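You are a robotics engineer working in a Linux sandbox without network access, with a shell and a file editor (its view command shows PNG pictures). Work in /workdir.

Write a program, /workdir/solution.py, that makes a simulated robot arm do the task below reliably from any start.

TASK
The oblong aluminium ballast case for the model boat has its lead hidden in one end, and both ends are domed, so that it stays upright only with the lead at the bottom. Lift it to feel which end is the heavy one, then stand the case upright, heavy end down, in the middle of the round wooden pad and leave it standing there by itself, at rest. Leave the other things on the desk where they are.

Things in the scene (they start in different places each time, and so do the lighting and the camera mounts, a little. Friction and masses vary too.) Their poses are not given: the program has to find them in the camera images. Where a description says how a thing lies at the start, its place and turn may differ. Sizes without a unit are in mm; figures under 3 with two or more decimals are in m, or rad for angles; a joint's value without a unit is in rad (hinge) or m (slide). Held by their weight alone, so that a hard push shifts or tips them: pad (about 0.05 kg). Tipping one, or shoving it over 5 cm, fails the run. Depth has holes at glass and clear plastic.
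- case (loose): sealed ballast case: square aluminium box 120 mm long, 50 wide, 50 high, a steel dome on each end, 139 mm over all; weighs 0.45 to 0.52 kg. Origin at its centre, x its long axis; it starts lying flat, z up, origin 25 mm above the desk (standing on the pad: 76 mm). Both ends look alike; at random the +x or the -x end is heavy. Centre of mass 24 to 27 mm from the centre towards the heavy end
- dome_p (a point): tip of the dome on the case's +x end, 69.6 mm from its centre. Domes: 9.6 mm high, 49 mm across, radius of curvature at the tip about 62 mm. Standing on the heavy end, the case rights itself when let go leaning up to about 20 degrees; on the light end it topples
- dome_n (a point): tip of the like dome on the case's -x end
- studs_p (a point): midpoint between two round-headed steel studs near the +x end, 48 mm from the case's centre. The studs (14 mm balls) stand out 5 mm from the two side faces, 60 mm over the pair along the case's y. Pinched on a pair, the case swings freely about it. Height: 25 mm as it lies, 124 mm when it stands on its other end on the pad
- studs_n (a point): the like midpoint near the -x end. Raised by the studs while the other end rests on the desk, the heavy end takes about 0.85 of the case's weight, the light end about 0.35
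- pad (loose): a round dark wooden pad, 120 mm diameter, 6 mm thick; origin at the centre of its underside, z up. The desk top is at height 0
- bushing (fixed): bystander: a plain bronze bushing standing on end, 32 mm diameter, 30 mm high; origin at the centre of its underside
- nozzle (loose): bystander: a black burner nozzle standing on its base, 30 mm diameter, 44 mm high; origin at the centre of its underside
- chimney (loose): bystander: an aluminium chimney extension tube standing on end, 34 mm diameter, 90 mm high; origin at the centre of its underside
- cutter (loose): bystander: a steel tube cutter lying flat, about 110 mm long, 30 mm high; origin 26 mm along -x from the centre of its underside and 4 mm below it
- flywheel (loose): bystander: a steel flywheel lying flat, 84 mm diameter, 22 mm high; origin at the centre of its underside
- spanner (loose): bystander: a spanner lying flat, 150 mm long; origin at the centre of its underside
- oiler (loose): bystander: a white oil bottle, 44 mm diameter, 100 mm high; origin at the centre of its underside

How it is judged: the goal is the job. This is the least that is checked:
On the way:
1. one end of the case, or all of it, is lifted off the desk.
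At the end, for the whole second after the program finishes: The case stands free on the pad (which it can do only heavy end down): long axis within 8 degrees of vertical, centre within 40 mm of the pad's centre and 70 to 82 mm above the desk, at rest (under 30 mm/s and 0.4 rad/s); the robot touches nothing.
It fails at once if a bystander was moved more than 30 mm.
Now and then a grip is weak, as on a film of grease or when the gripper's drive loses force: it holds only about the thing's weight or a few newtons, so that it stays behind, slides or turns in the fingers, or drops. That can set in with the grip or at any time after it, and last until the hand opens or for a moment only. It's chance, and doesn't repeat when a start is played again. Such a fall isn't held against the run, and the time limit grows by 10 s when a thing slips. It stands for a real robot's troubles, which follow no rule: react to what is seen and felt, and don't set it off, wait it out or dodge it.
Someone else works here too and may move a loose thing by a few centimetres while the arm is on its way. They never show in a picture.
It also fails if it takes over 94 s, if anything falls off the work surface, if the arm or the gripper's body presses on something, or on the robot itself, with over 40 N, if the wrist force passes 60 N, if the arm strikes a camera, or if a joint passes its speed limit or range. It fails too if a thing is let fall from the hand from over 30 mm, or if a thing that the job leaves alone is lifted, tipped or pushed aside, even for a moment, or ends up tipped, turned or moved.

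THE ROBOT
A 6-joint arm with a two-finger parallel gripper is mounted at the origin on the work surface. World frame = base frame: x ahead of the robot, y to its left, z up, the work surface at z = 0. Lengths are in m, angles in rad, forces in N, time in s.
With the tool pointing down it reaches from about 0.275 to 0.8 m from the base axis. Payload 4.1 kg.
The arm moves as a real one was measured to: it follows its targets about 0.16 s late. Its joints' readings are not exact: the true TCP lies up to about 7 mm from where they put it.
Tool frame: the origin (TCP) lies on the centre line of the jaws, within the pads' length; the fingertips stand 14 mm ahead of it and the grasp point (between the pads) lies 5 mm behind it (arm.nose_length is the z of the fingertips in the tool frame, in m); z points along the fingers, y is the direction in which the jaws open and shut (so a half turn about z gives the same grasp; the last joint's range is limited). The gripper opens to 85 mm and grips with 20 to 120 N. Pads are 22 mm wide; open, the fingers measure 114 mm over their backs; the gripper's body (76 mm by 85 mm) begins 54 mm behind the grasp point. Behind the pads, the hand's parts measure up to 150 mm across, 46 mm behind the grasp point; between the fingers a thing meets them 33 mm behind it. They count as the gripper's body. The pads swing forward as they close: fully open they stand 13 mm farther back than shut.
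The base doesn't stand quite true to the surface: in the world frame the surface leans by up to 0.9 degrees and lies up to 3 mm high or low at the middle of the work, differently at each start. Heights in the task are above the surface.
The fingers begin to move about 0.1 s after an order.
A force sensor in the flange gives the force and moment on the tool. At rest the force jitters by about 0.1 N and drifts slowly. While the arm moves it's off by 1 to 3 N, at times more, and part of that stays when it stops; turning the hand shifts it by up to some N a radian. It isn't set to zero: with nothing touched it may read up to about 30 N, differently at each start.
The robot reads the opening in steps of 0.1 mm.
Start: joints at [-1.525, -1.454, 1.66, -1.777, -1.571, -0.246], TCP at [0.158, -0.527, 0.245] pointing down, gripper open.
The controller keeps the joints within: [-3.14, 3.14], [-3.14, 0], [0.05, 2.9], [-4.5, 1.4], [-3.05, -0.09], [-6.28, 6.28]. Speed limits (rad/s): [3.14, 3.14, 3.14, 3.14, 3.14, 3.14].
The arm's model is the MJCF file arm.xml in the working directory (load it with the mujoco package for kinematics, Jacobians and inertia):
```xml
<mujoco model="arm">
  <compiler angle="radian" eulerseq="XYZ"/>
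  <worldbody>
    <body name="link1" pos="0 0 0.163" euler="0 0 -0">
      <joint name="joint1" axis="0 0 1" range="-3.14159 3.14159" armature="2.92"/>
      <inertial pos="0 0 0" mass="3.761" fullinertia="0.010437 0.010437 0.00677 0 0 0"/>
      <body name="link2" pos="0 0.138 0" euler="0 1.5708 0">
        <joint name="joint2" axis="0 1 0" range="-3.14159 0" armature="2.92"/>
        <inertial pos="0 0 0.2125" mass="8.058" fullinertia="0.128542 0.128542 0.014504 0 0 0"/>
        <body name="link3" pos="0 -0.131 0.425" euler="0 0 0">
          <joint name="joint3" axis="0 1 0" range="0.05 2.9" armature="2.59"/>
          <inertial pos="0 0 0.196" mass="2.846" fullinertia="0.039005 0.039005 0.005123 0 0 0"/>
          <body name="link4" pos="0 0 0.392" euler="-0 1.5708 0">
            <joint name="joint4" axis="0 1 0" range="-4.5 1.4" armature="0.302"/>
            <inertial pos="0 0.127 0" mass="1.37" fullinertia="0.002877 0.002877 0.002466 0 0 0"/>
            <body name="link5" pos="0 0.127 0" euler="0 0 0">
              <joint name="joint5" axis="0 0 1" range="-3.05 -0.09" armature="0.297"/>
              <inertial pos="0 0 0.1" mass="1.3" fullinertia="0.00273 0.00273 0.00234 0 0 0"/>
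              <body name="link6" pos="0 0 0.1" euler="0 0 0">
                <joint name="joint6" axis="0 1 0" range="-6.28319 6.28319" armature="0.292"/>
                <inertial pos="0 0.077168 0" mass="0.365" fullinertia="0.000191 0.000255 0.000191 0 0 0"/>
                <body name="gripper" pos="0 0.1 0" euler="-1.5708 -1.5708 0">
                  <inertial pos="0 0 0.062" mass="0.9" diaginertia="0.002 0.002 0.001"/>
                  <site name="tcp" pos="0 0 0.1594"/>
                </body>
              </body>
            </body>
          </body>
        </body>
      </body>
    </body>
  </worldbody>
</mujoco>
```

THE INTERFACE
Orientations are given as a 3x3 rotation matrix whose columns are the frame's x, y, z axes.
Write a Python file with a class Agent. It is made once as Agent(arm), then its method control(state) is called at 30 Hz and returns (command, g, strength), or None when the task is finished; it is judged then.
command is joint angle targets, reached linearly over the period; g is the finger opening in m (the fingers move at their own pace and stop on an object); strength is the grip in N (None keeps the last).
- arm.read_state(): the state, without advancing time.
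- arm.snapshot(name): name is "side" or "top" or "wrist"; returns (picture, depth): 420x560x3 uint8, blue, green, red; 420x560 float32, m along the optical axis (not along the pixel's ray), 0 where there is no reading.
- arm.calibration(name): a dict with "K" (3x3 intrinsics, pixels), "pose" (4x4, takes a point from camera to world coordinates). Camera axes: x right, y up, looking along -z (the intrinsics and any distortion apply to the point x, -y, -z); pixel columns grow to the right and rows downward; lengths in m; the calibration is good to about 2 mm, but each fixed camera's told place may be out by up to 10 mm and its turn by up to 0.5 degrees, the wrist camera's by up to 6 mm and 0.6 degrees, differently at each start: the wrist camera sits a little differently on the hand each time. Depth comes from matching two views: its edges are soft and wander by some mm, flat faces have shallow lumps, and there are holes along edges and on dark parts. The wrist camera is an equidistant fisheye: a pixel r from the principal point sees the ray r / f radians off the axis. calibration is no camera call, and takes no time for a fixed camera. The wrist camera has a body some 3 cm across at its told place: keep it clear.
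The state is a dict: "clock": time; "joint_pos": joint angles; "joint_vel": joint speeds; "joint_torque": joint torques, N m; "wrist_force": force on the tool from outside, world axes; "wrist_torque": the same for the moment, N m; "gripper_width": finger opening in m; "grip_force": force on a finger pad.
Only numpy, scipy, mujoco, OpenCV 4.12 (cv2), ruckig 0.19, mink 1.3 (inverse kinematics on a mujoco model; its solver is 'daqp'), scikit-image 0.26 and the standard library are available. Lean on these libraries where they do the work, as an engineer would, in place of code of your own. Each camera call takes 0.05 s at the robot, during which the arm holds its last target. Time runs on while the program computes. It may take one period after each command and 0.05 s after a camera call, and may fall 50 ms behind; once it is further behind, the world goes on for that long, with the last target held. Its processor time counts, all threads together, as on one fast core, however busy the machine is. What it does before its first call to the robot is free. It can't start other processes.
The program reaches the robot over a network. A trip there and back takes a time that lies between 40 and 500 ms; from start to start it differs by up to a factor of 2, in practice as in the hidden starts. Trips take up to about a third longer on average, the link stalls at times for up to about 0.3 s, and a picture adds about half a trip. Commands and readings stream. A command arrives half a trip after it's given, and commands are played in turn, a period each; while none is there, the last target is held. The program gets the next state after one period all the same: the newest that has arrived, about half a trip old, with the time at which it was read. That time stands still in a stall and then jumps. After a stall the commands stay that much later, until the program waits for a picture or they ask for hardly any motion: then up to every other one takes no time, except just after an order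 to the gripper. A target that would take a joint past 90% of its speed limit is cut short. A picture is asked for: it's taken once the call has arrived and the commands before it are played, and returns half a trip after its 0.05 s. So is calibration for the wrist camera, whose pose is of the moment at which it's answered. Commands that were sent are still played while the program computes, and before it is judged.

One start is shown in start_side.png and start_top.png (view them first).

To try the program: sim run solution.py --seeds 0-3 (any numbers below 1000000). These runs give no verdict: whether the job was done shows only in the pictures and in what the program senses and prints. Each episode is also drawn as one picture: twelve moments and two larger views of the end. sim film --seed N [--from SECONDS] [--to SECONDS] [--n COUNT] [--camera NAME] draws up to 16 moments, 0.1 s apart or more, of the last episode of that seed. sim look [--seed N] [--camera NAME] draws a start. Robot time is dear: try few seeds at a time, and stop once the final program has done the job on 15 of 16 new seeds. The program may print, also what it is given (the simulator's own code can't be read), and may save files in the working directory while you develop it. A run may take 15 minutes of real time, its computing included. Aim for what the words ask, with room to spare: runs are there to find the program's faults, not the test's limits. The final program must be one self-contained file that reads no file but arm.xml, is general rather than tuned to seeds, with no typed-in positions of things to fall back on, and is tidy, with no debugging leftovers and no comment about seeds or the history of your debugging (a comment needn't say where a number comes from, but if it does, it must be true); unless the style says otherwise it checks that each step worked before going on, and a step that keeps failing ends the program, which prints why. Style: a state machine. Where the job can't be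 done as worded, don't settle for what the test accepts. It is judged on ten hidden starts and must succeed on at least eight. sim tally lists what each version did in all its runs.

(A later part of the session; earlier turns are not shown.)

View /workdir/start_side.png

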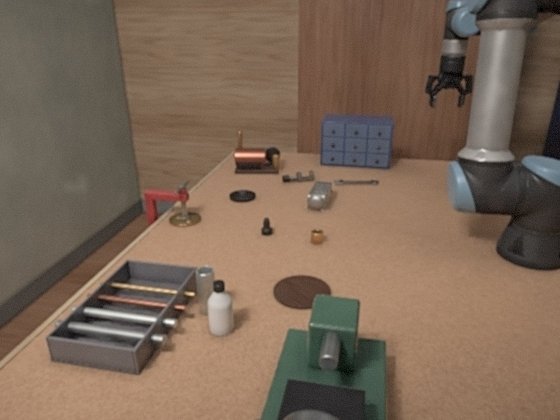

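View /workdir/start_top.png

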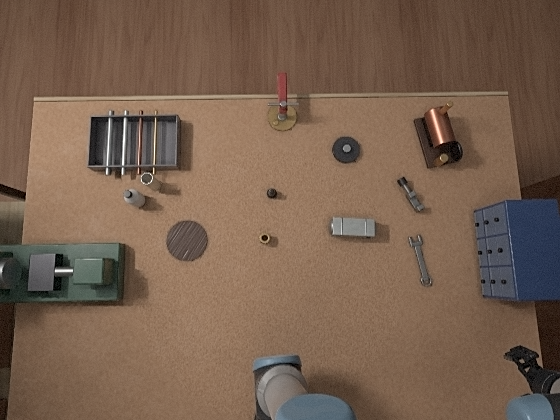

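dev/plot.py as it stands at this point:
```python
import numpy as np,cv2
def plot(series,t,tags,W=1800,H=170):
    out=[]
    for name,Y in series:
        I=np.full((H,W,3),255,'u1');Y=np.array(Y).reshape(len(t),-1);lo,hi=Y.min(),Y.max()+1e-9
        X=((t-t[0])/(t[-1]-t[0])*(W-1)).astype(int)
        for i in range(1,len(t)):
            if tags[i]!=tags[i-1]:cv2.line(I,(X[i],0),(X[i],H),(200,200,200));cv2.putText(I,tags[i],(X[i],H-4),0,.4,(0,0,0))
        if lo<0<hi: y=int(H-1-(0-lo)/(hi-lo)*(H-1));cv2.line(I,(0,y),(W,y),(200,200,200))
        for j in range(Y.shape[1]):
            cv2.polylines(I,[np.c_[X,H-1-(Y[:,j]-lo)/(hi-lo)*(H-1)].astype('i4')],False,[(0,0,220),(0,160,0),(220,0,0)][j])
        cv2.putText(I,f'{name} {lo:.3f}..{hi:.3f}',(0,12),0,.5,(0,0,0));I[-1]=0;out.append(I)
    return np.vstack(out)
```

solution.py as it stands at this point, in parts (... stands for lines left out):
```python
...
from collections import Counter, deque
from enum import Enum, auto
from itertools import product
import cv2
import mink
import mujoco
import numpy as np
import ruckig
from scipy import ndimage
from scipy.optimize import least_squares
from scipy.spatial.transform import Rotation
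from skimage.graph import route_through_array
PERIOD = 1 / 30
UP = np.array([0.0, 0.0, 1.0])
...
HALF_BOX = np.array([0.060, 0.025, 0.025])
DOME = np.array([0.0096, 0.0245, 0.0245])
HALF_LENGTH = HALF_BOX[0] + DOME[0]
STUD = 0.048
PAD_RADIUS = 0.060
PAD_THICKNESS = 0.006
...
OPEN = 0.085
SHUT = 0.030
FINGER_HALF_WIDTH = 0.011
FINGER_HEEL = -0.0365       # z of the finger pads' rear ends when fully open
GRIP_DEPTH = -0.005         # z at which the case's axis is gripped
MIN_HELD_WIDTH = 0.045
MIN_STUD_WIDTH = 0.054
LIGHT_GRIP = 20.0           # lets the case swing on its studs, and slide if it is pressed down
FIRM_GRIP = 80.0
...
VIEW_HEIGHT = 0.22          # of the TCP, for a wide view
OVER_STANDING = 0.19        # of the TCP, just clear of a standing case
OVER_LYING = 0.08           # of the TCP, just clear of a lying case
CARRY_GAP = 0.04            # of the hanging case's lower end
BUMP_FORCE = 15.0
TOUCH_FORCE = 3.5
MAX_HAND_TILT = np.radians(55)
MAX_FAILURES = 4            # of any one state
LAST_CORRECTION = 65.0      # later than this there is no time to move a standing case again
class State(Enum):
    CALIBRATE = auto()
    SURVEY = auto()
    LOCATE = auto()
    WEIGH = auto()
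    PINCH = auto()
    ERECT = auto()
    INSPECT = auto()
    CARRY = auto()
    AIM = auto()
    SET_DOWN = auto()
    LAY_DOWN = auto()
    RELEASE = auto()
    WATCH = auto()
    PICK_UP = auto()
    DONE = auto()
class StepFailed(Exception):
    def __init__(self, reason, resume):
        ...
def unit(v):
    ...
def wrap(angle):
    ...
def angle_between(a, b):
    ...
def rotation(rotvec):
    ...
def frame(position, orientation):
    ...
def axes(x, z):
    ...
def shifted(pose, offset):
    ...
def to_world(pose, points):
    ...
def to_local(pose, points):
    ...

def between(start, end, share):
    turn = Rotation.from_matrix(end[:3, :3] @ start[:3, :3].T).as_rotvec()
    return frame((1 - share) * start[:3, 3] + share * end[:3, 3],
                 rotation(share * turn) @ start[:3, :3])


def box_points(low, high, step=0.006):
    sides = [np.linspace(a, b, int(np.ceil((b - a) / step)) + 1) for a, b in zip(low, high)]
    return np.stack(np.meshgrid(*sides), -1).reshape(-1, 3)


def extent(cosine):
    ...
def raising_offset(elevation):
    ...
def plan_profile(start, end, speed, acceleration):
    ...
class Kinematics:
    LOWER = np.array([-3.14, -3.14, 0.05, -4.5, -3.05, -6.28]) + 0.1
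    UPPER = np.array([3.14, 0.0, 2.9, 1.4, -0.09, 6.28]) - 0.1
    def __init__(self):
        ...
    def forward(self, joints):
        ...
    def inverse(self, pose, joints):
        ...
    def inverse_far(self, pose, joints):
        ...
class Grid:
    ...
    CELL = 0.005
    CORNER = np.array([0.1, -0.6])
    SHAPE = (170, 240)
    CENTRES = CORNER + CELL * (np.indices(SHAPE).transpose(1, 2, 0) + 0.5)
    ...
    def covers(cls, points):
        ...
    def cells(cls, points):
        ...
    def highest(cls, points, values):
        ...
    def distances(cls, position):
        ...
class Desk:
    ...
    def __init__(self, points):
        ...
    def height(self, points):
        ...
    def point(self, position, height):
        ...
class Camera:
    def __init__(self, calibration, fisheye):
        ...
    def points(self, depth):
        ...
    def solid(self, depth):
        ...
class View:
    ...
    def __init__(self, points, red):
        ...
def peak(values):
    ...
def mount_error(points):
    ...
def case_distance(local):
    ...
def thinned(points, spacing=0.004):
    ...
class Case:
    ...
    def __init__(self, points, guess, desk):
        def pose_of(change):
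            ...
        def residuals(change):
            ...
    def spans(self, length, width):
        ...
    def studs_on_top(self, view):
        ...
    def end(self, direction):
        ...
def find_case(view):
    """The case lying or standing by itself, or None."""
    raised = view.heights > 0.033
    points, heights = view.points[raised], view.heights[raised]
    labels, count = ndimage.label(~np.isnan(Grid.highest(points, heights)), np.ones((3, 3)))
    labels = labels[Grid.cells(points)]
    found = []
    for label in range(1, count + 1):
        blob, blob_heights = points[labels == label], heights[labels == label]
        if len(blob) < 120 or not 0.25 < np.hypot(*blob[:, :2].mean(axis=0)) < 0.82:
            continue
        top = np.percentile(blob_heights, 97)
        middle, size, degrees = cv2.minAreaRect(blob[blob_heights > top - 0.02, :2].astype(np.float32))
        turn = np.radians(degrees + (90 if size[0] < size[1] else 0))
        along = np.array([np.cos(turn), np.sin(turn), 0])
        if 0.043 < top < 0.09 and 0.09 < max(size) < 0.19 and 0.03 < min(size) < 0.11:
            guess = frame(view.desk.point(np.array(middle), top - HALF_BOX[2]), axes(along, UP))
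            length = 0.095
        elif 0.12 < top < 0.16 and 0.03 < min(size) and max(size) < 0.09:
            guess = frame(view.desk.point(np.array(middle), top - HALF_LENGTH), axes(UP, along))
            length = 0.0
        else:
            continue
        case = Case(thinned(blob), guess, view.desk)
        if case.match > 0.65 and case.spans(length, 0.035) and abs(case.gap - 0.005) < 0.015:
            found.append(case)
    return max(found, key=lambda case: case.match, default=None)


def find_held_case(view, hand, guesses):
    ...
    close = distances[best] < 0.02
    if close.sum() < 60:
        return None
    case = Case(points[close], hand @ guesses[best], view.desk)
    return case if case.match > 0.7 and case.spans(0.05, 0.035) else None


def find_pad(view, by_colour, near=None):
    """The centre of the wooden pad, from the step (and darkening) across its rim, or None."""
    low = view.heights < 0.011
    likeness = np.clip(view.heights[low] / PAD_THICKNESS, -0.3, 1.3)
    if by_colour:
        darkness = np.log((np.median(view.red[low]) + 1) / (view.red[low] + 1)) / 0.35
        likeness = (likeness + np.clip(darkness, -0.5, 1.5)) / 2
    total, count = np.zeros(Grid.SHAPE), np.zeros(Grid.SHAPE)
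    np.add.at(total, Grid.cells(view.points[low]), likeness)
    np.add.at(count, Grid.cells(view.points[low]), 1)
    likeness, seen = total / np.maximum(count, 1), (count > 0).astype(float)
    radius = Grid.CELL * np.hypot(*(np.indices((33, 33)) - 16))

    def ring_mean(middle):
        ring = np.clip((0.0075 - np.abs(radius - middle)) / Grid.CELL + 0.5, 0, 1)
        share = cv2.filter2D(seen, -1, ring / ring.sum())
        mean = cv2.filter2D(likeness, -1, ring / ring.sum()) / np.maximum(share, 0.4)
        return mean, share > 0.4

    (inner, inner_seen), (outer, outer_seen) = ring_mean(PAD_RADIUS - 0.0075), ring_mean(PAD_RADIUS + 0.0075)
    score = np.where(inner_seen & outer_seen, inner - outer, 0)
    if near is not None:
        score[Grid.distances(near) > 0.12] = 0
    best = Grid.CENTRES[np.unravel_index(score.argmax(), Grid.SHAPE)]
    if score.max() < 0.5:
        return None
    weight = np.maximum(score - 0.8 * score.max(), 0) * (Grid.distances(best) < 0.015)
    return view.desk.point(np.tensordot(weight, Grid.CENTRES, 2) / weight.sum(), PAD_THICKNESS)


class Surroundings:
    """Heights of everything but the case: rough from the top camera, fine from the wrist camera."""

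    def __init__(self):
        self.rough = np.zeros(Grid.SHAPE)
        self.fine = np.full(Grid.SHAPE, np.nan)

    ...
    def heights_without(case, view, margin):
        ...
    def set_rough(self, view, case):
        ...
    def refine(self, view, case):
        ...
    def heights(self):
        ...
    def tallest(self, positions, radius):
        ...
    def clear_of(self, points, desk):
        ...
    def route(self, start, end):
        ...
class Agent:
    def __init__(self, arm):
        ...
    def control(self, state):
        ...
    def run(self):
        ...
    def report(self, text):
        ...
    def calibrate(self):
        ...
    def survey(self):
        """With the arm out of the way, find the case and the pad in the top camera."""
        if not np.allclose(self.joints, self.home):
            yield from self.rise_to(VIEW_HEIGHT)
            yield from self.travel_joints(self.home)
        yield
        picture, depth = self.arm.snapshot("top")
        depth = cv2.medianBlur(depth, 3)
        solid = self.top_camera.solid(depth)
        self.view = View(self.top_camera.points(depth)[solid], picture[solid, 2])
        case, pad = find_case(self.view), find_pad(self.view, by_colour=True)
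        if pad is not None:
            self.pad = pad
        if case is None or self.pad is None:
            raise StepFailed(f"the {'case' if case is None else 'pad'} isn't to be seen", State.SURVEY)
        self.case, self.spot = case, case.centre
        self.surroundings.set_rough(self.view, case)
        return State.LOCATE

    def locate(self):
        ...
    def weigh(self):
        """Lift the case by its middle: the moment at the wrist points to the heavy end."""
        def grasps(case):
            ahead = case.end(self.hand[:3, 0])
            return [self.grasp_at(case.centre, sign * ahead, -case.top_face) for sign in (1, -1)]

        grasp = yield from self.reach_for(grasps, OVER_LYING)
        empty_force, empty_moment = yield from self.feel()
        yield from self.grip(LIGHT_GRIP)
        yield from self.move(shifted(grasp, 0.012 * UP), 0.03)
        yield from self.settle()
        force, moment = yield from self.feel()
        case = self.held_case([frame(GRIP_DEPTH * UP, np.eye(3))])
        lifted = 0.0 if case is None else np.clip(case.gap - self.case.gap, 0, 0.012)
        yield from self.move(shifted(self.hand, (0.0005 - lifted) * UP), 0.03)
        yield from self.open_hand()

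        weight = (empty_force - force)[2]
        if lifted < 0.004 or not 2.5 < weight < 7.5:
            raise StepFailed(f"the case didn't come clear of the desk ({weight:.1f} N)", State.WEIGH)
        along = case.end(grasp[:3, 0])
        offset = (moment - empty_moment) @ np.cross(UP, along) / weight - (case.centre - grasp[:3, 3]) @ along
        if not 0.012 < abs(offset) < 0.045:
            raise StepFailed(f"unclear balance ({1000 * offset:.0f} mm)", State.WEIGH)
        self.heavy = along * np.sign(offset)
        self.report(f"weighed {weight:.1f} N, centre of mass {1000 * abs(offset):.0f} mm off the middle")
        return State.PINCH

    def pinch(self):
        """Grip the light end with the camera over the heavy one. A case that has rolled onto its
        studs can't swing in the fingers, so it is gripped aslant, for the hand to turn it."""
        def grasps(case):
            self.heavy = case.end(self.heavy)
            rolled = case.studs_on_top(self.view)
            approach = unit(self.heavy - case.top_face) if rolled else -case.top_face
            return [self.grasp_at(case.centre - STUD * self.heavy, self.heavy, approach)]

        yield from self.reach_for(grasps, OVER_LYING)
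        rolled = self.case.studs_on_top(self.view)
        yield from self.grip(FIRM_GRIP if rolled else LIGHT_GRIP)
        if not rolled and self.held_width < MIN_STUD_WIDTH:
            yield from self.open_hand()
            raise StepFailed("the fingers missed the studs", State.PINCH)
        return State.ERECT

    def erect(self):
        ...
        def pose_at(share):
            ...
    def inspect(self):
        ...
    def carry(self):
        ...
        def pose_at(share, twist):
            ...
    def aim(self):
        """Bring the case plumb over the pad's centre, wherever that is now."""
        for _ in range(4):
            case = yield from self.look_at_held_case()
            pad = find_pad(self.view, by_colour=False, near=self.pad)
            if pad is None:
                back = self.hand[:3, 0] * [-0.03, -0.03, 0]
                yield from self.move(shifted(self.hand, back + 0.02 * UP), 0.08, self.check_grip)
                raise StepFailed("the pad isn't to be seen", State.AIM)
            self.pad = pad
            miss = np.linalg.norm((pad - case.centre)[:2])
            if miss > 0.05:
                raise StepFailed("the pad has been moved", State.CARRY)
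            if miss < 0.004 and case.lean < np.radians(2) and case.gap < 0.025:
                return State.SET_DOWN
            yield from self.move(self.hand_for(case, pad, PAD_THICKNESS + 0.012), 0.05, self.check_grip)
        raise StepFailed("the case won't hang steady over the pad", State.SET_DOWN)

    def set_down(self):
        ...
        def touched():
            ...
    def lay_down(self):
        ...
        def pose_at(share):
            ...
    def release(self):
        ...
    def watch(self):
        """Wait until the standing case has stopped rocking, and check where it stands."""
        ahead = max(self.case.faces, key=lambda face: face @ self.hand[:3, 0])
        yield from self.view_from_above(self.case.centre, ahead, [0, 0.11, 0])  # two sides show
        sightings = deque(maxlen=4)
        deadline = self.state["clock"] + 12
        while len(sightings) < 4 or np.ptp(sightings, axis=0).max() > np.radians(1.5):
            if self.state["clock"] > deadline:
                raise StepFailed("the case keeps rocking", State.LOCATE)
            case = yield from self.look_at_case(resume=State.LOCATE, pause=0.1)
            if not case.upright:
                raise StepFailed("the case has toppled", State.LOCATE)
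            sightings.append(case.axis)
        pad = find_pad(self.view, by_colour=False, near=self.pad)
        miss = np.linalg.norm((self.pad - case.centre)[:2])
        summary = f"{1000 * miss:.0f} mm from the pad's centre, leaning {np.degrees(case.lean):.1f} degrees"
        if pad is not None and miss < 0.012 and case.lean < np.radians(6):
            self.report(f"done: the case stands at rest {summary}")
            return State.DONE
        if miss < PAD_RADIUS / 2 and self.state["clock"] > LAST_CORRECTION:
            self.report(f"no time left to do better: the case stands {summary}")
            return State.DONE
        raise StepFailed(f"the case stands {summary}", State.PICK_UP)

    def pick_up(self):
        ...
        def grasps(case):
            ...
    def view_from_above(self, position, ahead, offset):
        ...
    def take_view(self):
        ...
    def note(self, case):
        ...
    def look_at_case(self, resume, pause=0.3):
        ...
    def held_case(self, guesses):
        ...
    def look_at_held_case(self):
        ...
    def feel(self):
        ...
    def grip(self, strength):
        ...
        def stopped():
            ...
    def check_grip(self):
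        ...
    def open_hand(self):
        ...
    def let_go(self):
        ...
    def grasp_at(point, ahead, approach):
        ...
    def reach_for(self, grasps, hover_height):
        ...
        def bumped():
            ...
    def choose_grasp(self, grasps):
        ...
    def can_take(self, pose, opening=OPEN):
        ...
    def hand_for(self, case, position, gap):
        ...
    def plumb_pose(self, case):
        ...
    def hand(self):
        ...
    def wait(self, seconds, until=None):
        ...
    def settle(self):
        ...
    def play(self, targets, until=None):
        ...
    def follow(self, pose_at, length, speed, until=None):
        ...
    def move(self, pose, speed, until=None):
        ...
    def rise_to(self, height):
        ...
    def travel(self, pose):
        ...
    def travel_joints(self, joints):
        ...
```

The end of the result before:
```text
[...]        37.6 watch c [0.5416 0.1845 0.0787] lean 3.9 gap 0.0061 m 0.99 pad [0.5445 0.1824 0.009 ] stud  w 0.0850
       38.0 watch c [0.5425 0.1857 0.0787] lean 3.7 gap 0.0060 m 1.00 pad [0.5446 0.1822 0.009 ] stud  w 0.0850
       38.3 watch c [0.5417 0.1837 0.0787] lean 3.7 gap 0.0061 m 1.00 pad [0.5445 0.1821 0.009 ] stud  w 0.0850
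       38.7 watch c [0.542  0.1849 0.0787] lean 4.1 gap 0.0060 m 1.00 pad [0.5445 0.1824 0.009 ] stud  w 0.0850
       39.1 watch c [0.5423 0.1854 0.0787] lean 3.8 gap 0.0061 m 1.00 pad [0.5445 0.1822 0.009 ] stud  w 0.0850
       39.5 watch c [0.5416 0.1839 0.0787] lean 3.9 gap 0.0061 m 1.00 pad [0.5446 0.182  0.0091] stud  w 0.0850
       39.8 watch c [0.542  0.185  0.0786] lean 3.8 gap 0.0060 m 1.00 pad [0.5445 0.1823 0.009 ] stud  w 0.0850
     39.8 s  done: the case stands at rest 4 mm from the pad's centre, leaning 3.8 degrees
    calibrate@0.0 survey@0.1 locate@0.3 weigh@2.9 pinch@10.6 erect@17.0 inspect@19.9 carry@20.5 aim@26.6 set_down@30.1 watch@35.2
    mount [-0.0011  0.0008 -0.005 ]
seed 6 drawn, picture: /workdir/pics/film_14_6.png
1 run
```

```bash
cd /workdir; sed -i 's/s\.done/s.fired/g; s/;done=False/;fired=False/' dev/inject.py; ls -t data/r_*; cat > dev/p5.py <<'E'
import sys;sys.path.insert(0,'dev');sys.path.insert(0,'.')
from plot import *;from solution import *
import pickle,glob
k=Kinematics();out=[]
for f in sys.argv[1:]:
    log,pics,H,_=pickle.load(open(f,'rb'))
    log=[l for l in log if l[0]=='weigh'][-130:]
    t=np.array([l[1]['clock'] for l in log]);tags=[l[0] for l in log]
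    M=np.array([l[1]['wrist_torque'] for l in log]);F=np.array([l[1]['wrist_force'] for l in log]);T=np.array([k.forward(l[1]['joint_pos']) for l in log])
    out.append(np.hstack([plot([('M',((M-M[-1])@T[0,:3,:3]).clip(-.3,.3))],t,tags,H=220,W=700),plot([('F',(F-F[-1])@T[0,:3,:3])],t,tags,H=220,W=700),plot([('z',T[:,2,3])],t,tags,H=220,W=400)]))
cv2.imwrite('m.png',np.vstack(out))
E
python dev/p5.py $(ls -t data/r_*)
cat > dev/p6.py <<'E'
import sys;sys.path.insert(0,'.')
from solution import *
import pickle,glob
K=pickle.load(open(glob.glob('data/g*')[0],'rb'))['top'][1]['K']
out=[]
for f in sys.argv[1:]:
    log,pics,H,_=pickle.load(open(f,'rb'));_,_,im,dep,_,pose=pics[1]
    cam=Camera(dict(K=K,pose=pose),False);dep=cv2.medianBlur(dep,3);s=cam.solid(dep);v=View(cam.points(dep)[s],im[s,2])
    h=cv2.applyColorMap(np.clip((np.nan_to_num(Grid.highest(v.points,v.heights))+.01)/.04*255,0,255).astype('u1'),cv2.COLORMAP_JET)[::-1,::-1]
    out.append(np.hstack([im,cv2.resize(h,(593,420))]))
cv2.imwrite('m2.png',np.vstack(out))
E
python dev/p6.py data/r_72*
```

View /workdir/m.png

View /workdir/m2.png

```text
data/r_39.67.pkl
data/r_72.30.pkl
data/r_39.13.pkl
data/r_37.46.pkl
data/r_39.14.pkl
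data/r_38.83.pkl
data/r_36.61.pkl
```

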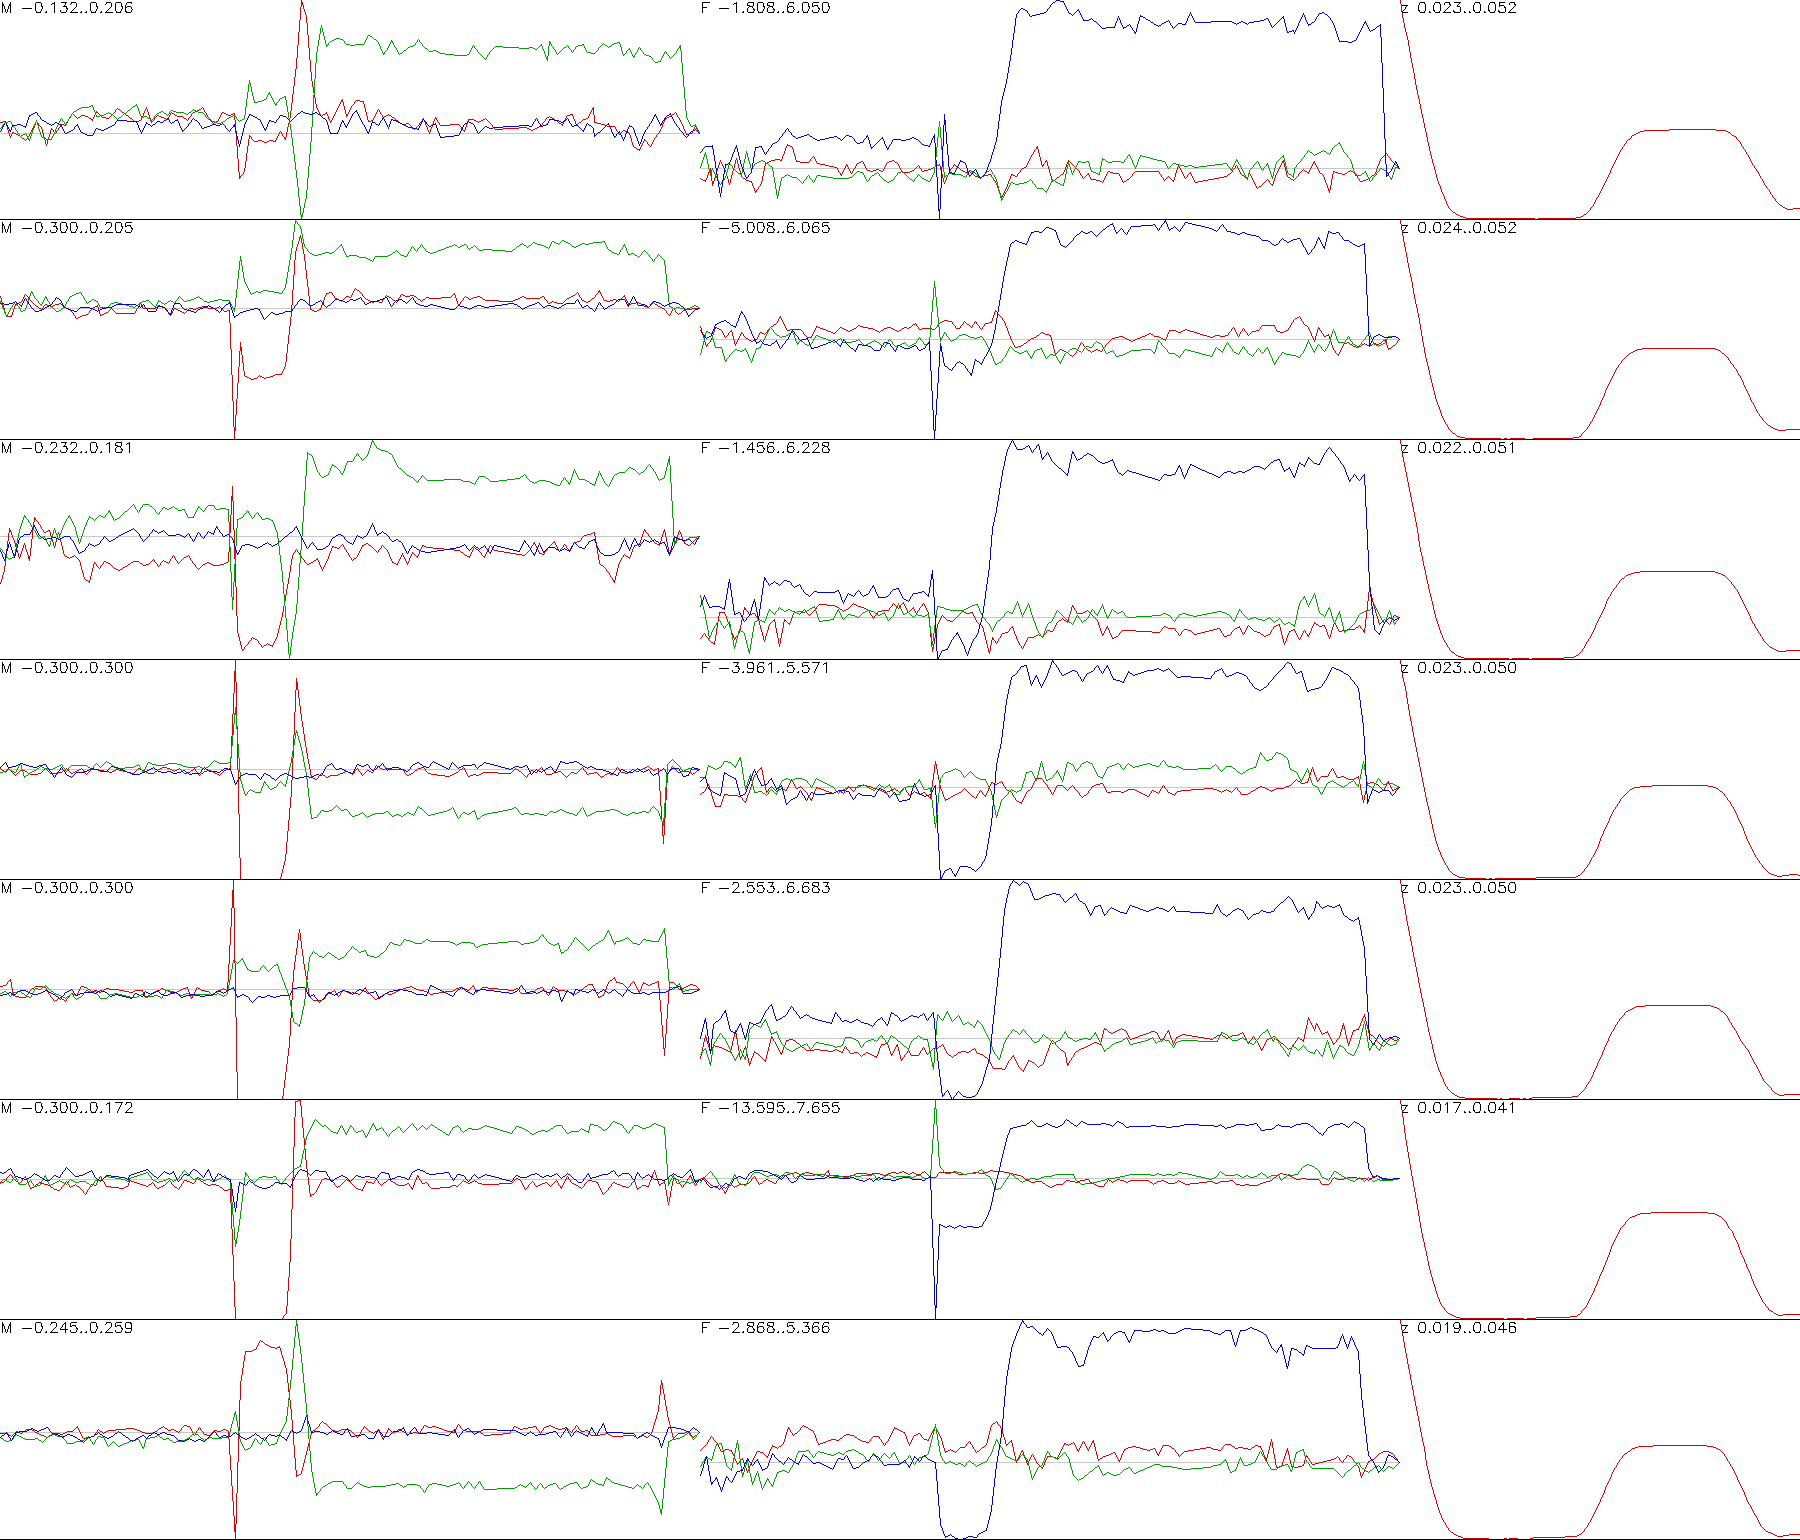

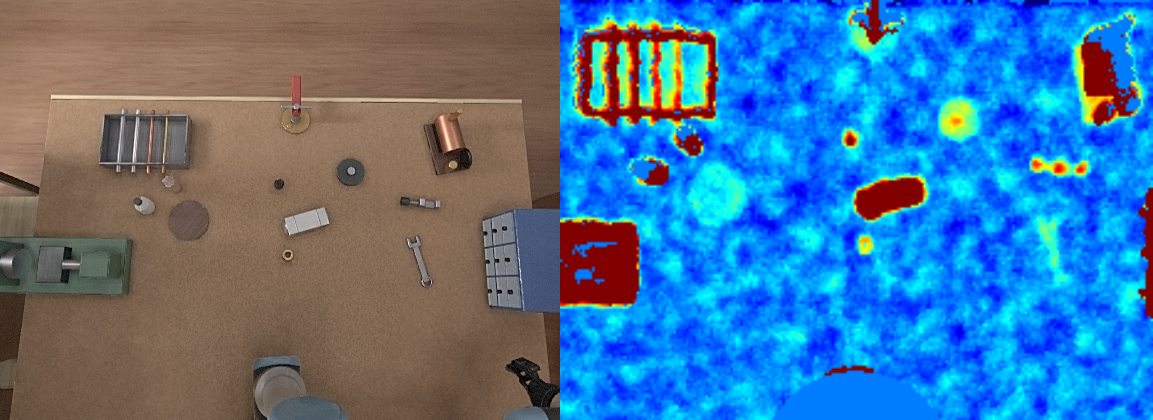

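```bash
cd /workdir; python - <<'E'
s=open('solution.py').read()
def rep(a,b):
    global s
    assert s.count(a)==1,(s.count(a),a)
    s=s.replace(a,b)
def block(a,b,new):
    global s
    i=s.index(a);j=s.index(b,i);s=s[:i]+new+s[j:]
rep("        empty_force, empty_moment = yield from self.feel()\n","")
rep("""        yield from self.open_hand()

        weight""","""        yield from self.open_hand()
        empty_force, empty_moment = yield from self.feel()

        weight""")
block("def find_pad(","class Surroundings",'''def pad_scores(view, from_afar):
    """For each cell, how well a pad centred there fits: the step across its rim, 1 at best.
    From afar the heights are rough, so the pad's darkness counts too and all of it must show."""
    low = view.heights < 0.012
    likeness = np.clip(view.heights[low] / PAD_THICKNESS, -0.5, 1.5)
    if from_afar:
        darkness = np.log((np.median(view.red[low]) + 1) / (view.red[low] + 1)) / 0.3
        likeness = (likeness + np.clip(darkness, -1, 2)) / 2
    total, count = np.zeros(Grid.SHAPE), np.zeros(Grid.SHAPE)
    np.add.at(total, Grid.cells(view.points[low]), likeness)
    np.add.at(count, Grid.cells(view.points[low]), 1)
    likeness, seen = total / np.maximum(count, 1), (count > 0).astype(float)
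    radius = Grid.CELL * np.hypot(*(np.indices((33, 33)) - 16))

    def ring_mean(inside, outside):
        ring = np.clip(np.minimum(radius - inside, outside - radius) / Grid.CELL + 0.5, 0, 1)
        share = cv2.filter2D(seen, -1, ring / ring.sum())
        return cv2.filter2D(likeness, -1, ring / ring.sum()) / np.maximum(share, 0.1), share

    inner, inner_share = ring_mean(PAD_RADIUS - 0.015, PAD_RADIUS)
    outer, outer_share = ring_mean(PAD_RADIUS, PAD_RADIUS + 0.015)
    shows = np.minimum(inner_share, outer_share) > 0.45
    if from_afar:
        shows &= ring_mean(-1, PAD_RADIUS)[1] > 0.85
    return np.where(shows & in_reach(Grid.CENTRES), inner - outer, 0)


def find_pad(view, from_afar=False):
    """The centre of the wooden pad's top, or None."""
    score = pad_scores(view, from_afar)
    if score.max() < (0.35 if from_afar else 0.55):
        return None
    best = Grid.CENTRES[np.unravel_index(score.argmax(), Grid.SHAPE)]
    weight = np.maximum(score - 0.8 * score.max(), 0) * (Grid.distances(best) < 0.015)
    return view.desk.point(np.tensordot(weight, Grid.CENTRES, 2) / weight.sum(), PAD_THICKNESS)


''')
s=s.replace("find_pad(self.view, by_colour=False, near=self.pad)","find_pad(self.view)").replace("by_colour=True","from_afar=True")
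rep("not 0.25 < np.hypot(*blob[:, :2].mean(axis=0)) < 0.82","not in_reach(blob.mean(axis=0))")
rep("def box_points(",'''def in_reach(points):
    radius = np.linalg.norm(points[..., :2], axis=-1)
    return (radius > 0.275) & (radius < 0.8)


def box_points(''')
open('solution.py','w').write(s)
E
cat > dev/off2.py <<'E'
import sys;sys.path.insert(0,'.')
from solution import *
import pickle,glob
np.set_printoptions(precision=3,suppress=True)
g=pickle.load(open(glob.glob('data/g*')[0],'rb'));K=g['top'][1]['K'];k=Kinematics()
def two(v,far):
    sc=pad_scores(v,far);b=Grid.CENTRES[np.unravel_index(sc.argmax(),Grid.SHAPE)];return sc,b
class Arm:
    def snapshot(s,n):return s.p
    def read_state(s):return s.st
for f in sorted(glob.glob('data/r_*')):
    log,pics,H,_=pickle.load(open(f,'rb'));_,_,im,dep,_,pose=pics[1]
    cam=Camera(dict(K=K,pose=pose),False);dep=cv2.medianBlur(dep,3);s=cam.solid(dep);v=View(cam.points(dep)[s],im[s,2])
    sc,b=two(v,True);far=Grid.distances(b)>.06
    a=Agent.__new__(Agent);a.kinematics=k;a.arm=Arm();a.wrist_camera=Camera(g['wrist'][1],True);T=[];Fa=[]
    for tag,n,im,dep,st,pose in pics[2:]:
        if n!='wrist':continue
        a.wrist_camera.pose=pose;a.arm.p=(im,dep);a.arm.st=st;a.take_view();w,_=two(a.view,False);T.append(w[~far].max());Fa.append(w[far].max())
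    print(f,b,'top %.2f other %.2f'%(sc.max(),sc[far].max()),'case %.2f'%find_case(v).match,'wrist other %.2f'%max(Fa),np.round(T[:12],2))
E
python dev/off2.py
```

```text
data/r_36.61.pkl [0.493 0.138] top 0.98 other 0.25 case 0.92 wrist other 0.71 [0.83 0.   0.   0.   0.06 0.04 0.84 0.87 0.85 0.83 0.84 0.85]
data/r_37.46.pkl [ 0.598 -0.042] top 1.12 other 0.51 case 0.89 wrist other 0.75 [0.82 0.82 0.82 0.57 0.84 0.83 0.84 0.85 0.86 0.82 0.81 0.83]
data/r_38.83.pkl [ 0.568 -0.202] top 0.72 other 0.21 case 0.84 wrist other 0.60 [0.   0.   0.   0.   0.   0.   0.84 0.83 0.83 0.85 0.83 0.86]
data/r_39.13.pkl [ 0.622 -0.162] top 1.19 other 0.49 case 0.96 wrist other 0.42 [0.08 0.   0.   0.   0.79 0.85 0.84 0.87 0.83 0.86 0.85 0.86]
data/r_39.14.pkl [0.522 0.123] top 0.93 other 0.21 case 0.95 wrist other 0.63 [0.76 0.65 0.   0.   0.25 0.   0.84 0.84 0.83 0.83 0.82 0.8 ]
data/r_39.67.pkl [0.542 0.188] top 0.82 other 0.23 case 0.90 wrist other 0.38 [0.78 0.73 0.28 0.   0.83 0.83 0.83 0.85 0.83 0.85 0.86 0.85]
data/r_72.30.pkl [0.557 0.283] top 0.63 other 0.46 case 0.89 wrist other 0.88 [0.04 0.   0.   0.   0.   0.   0.   0.   0.   0.   0.   0.  ]
```

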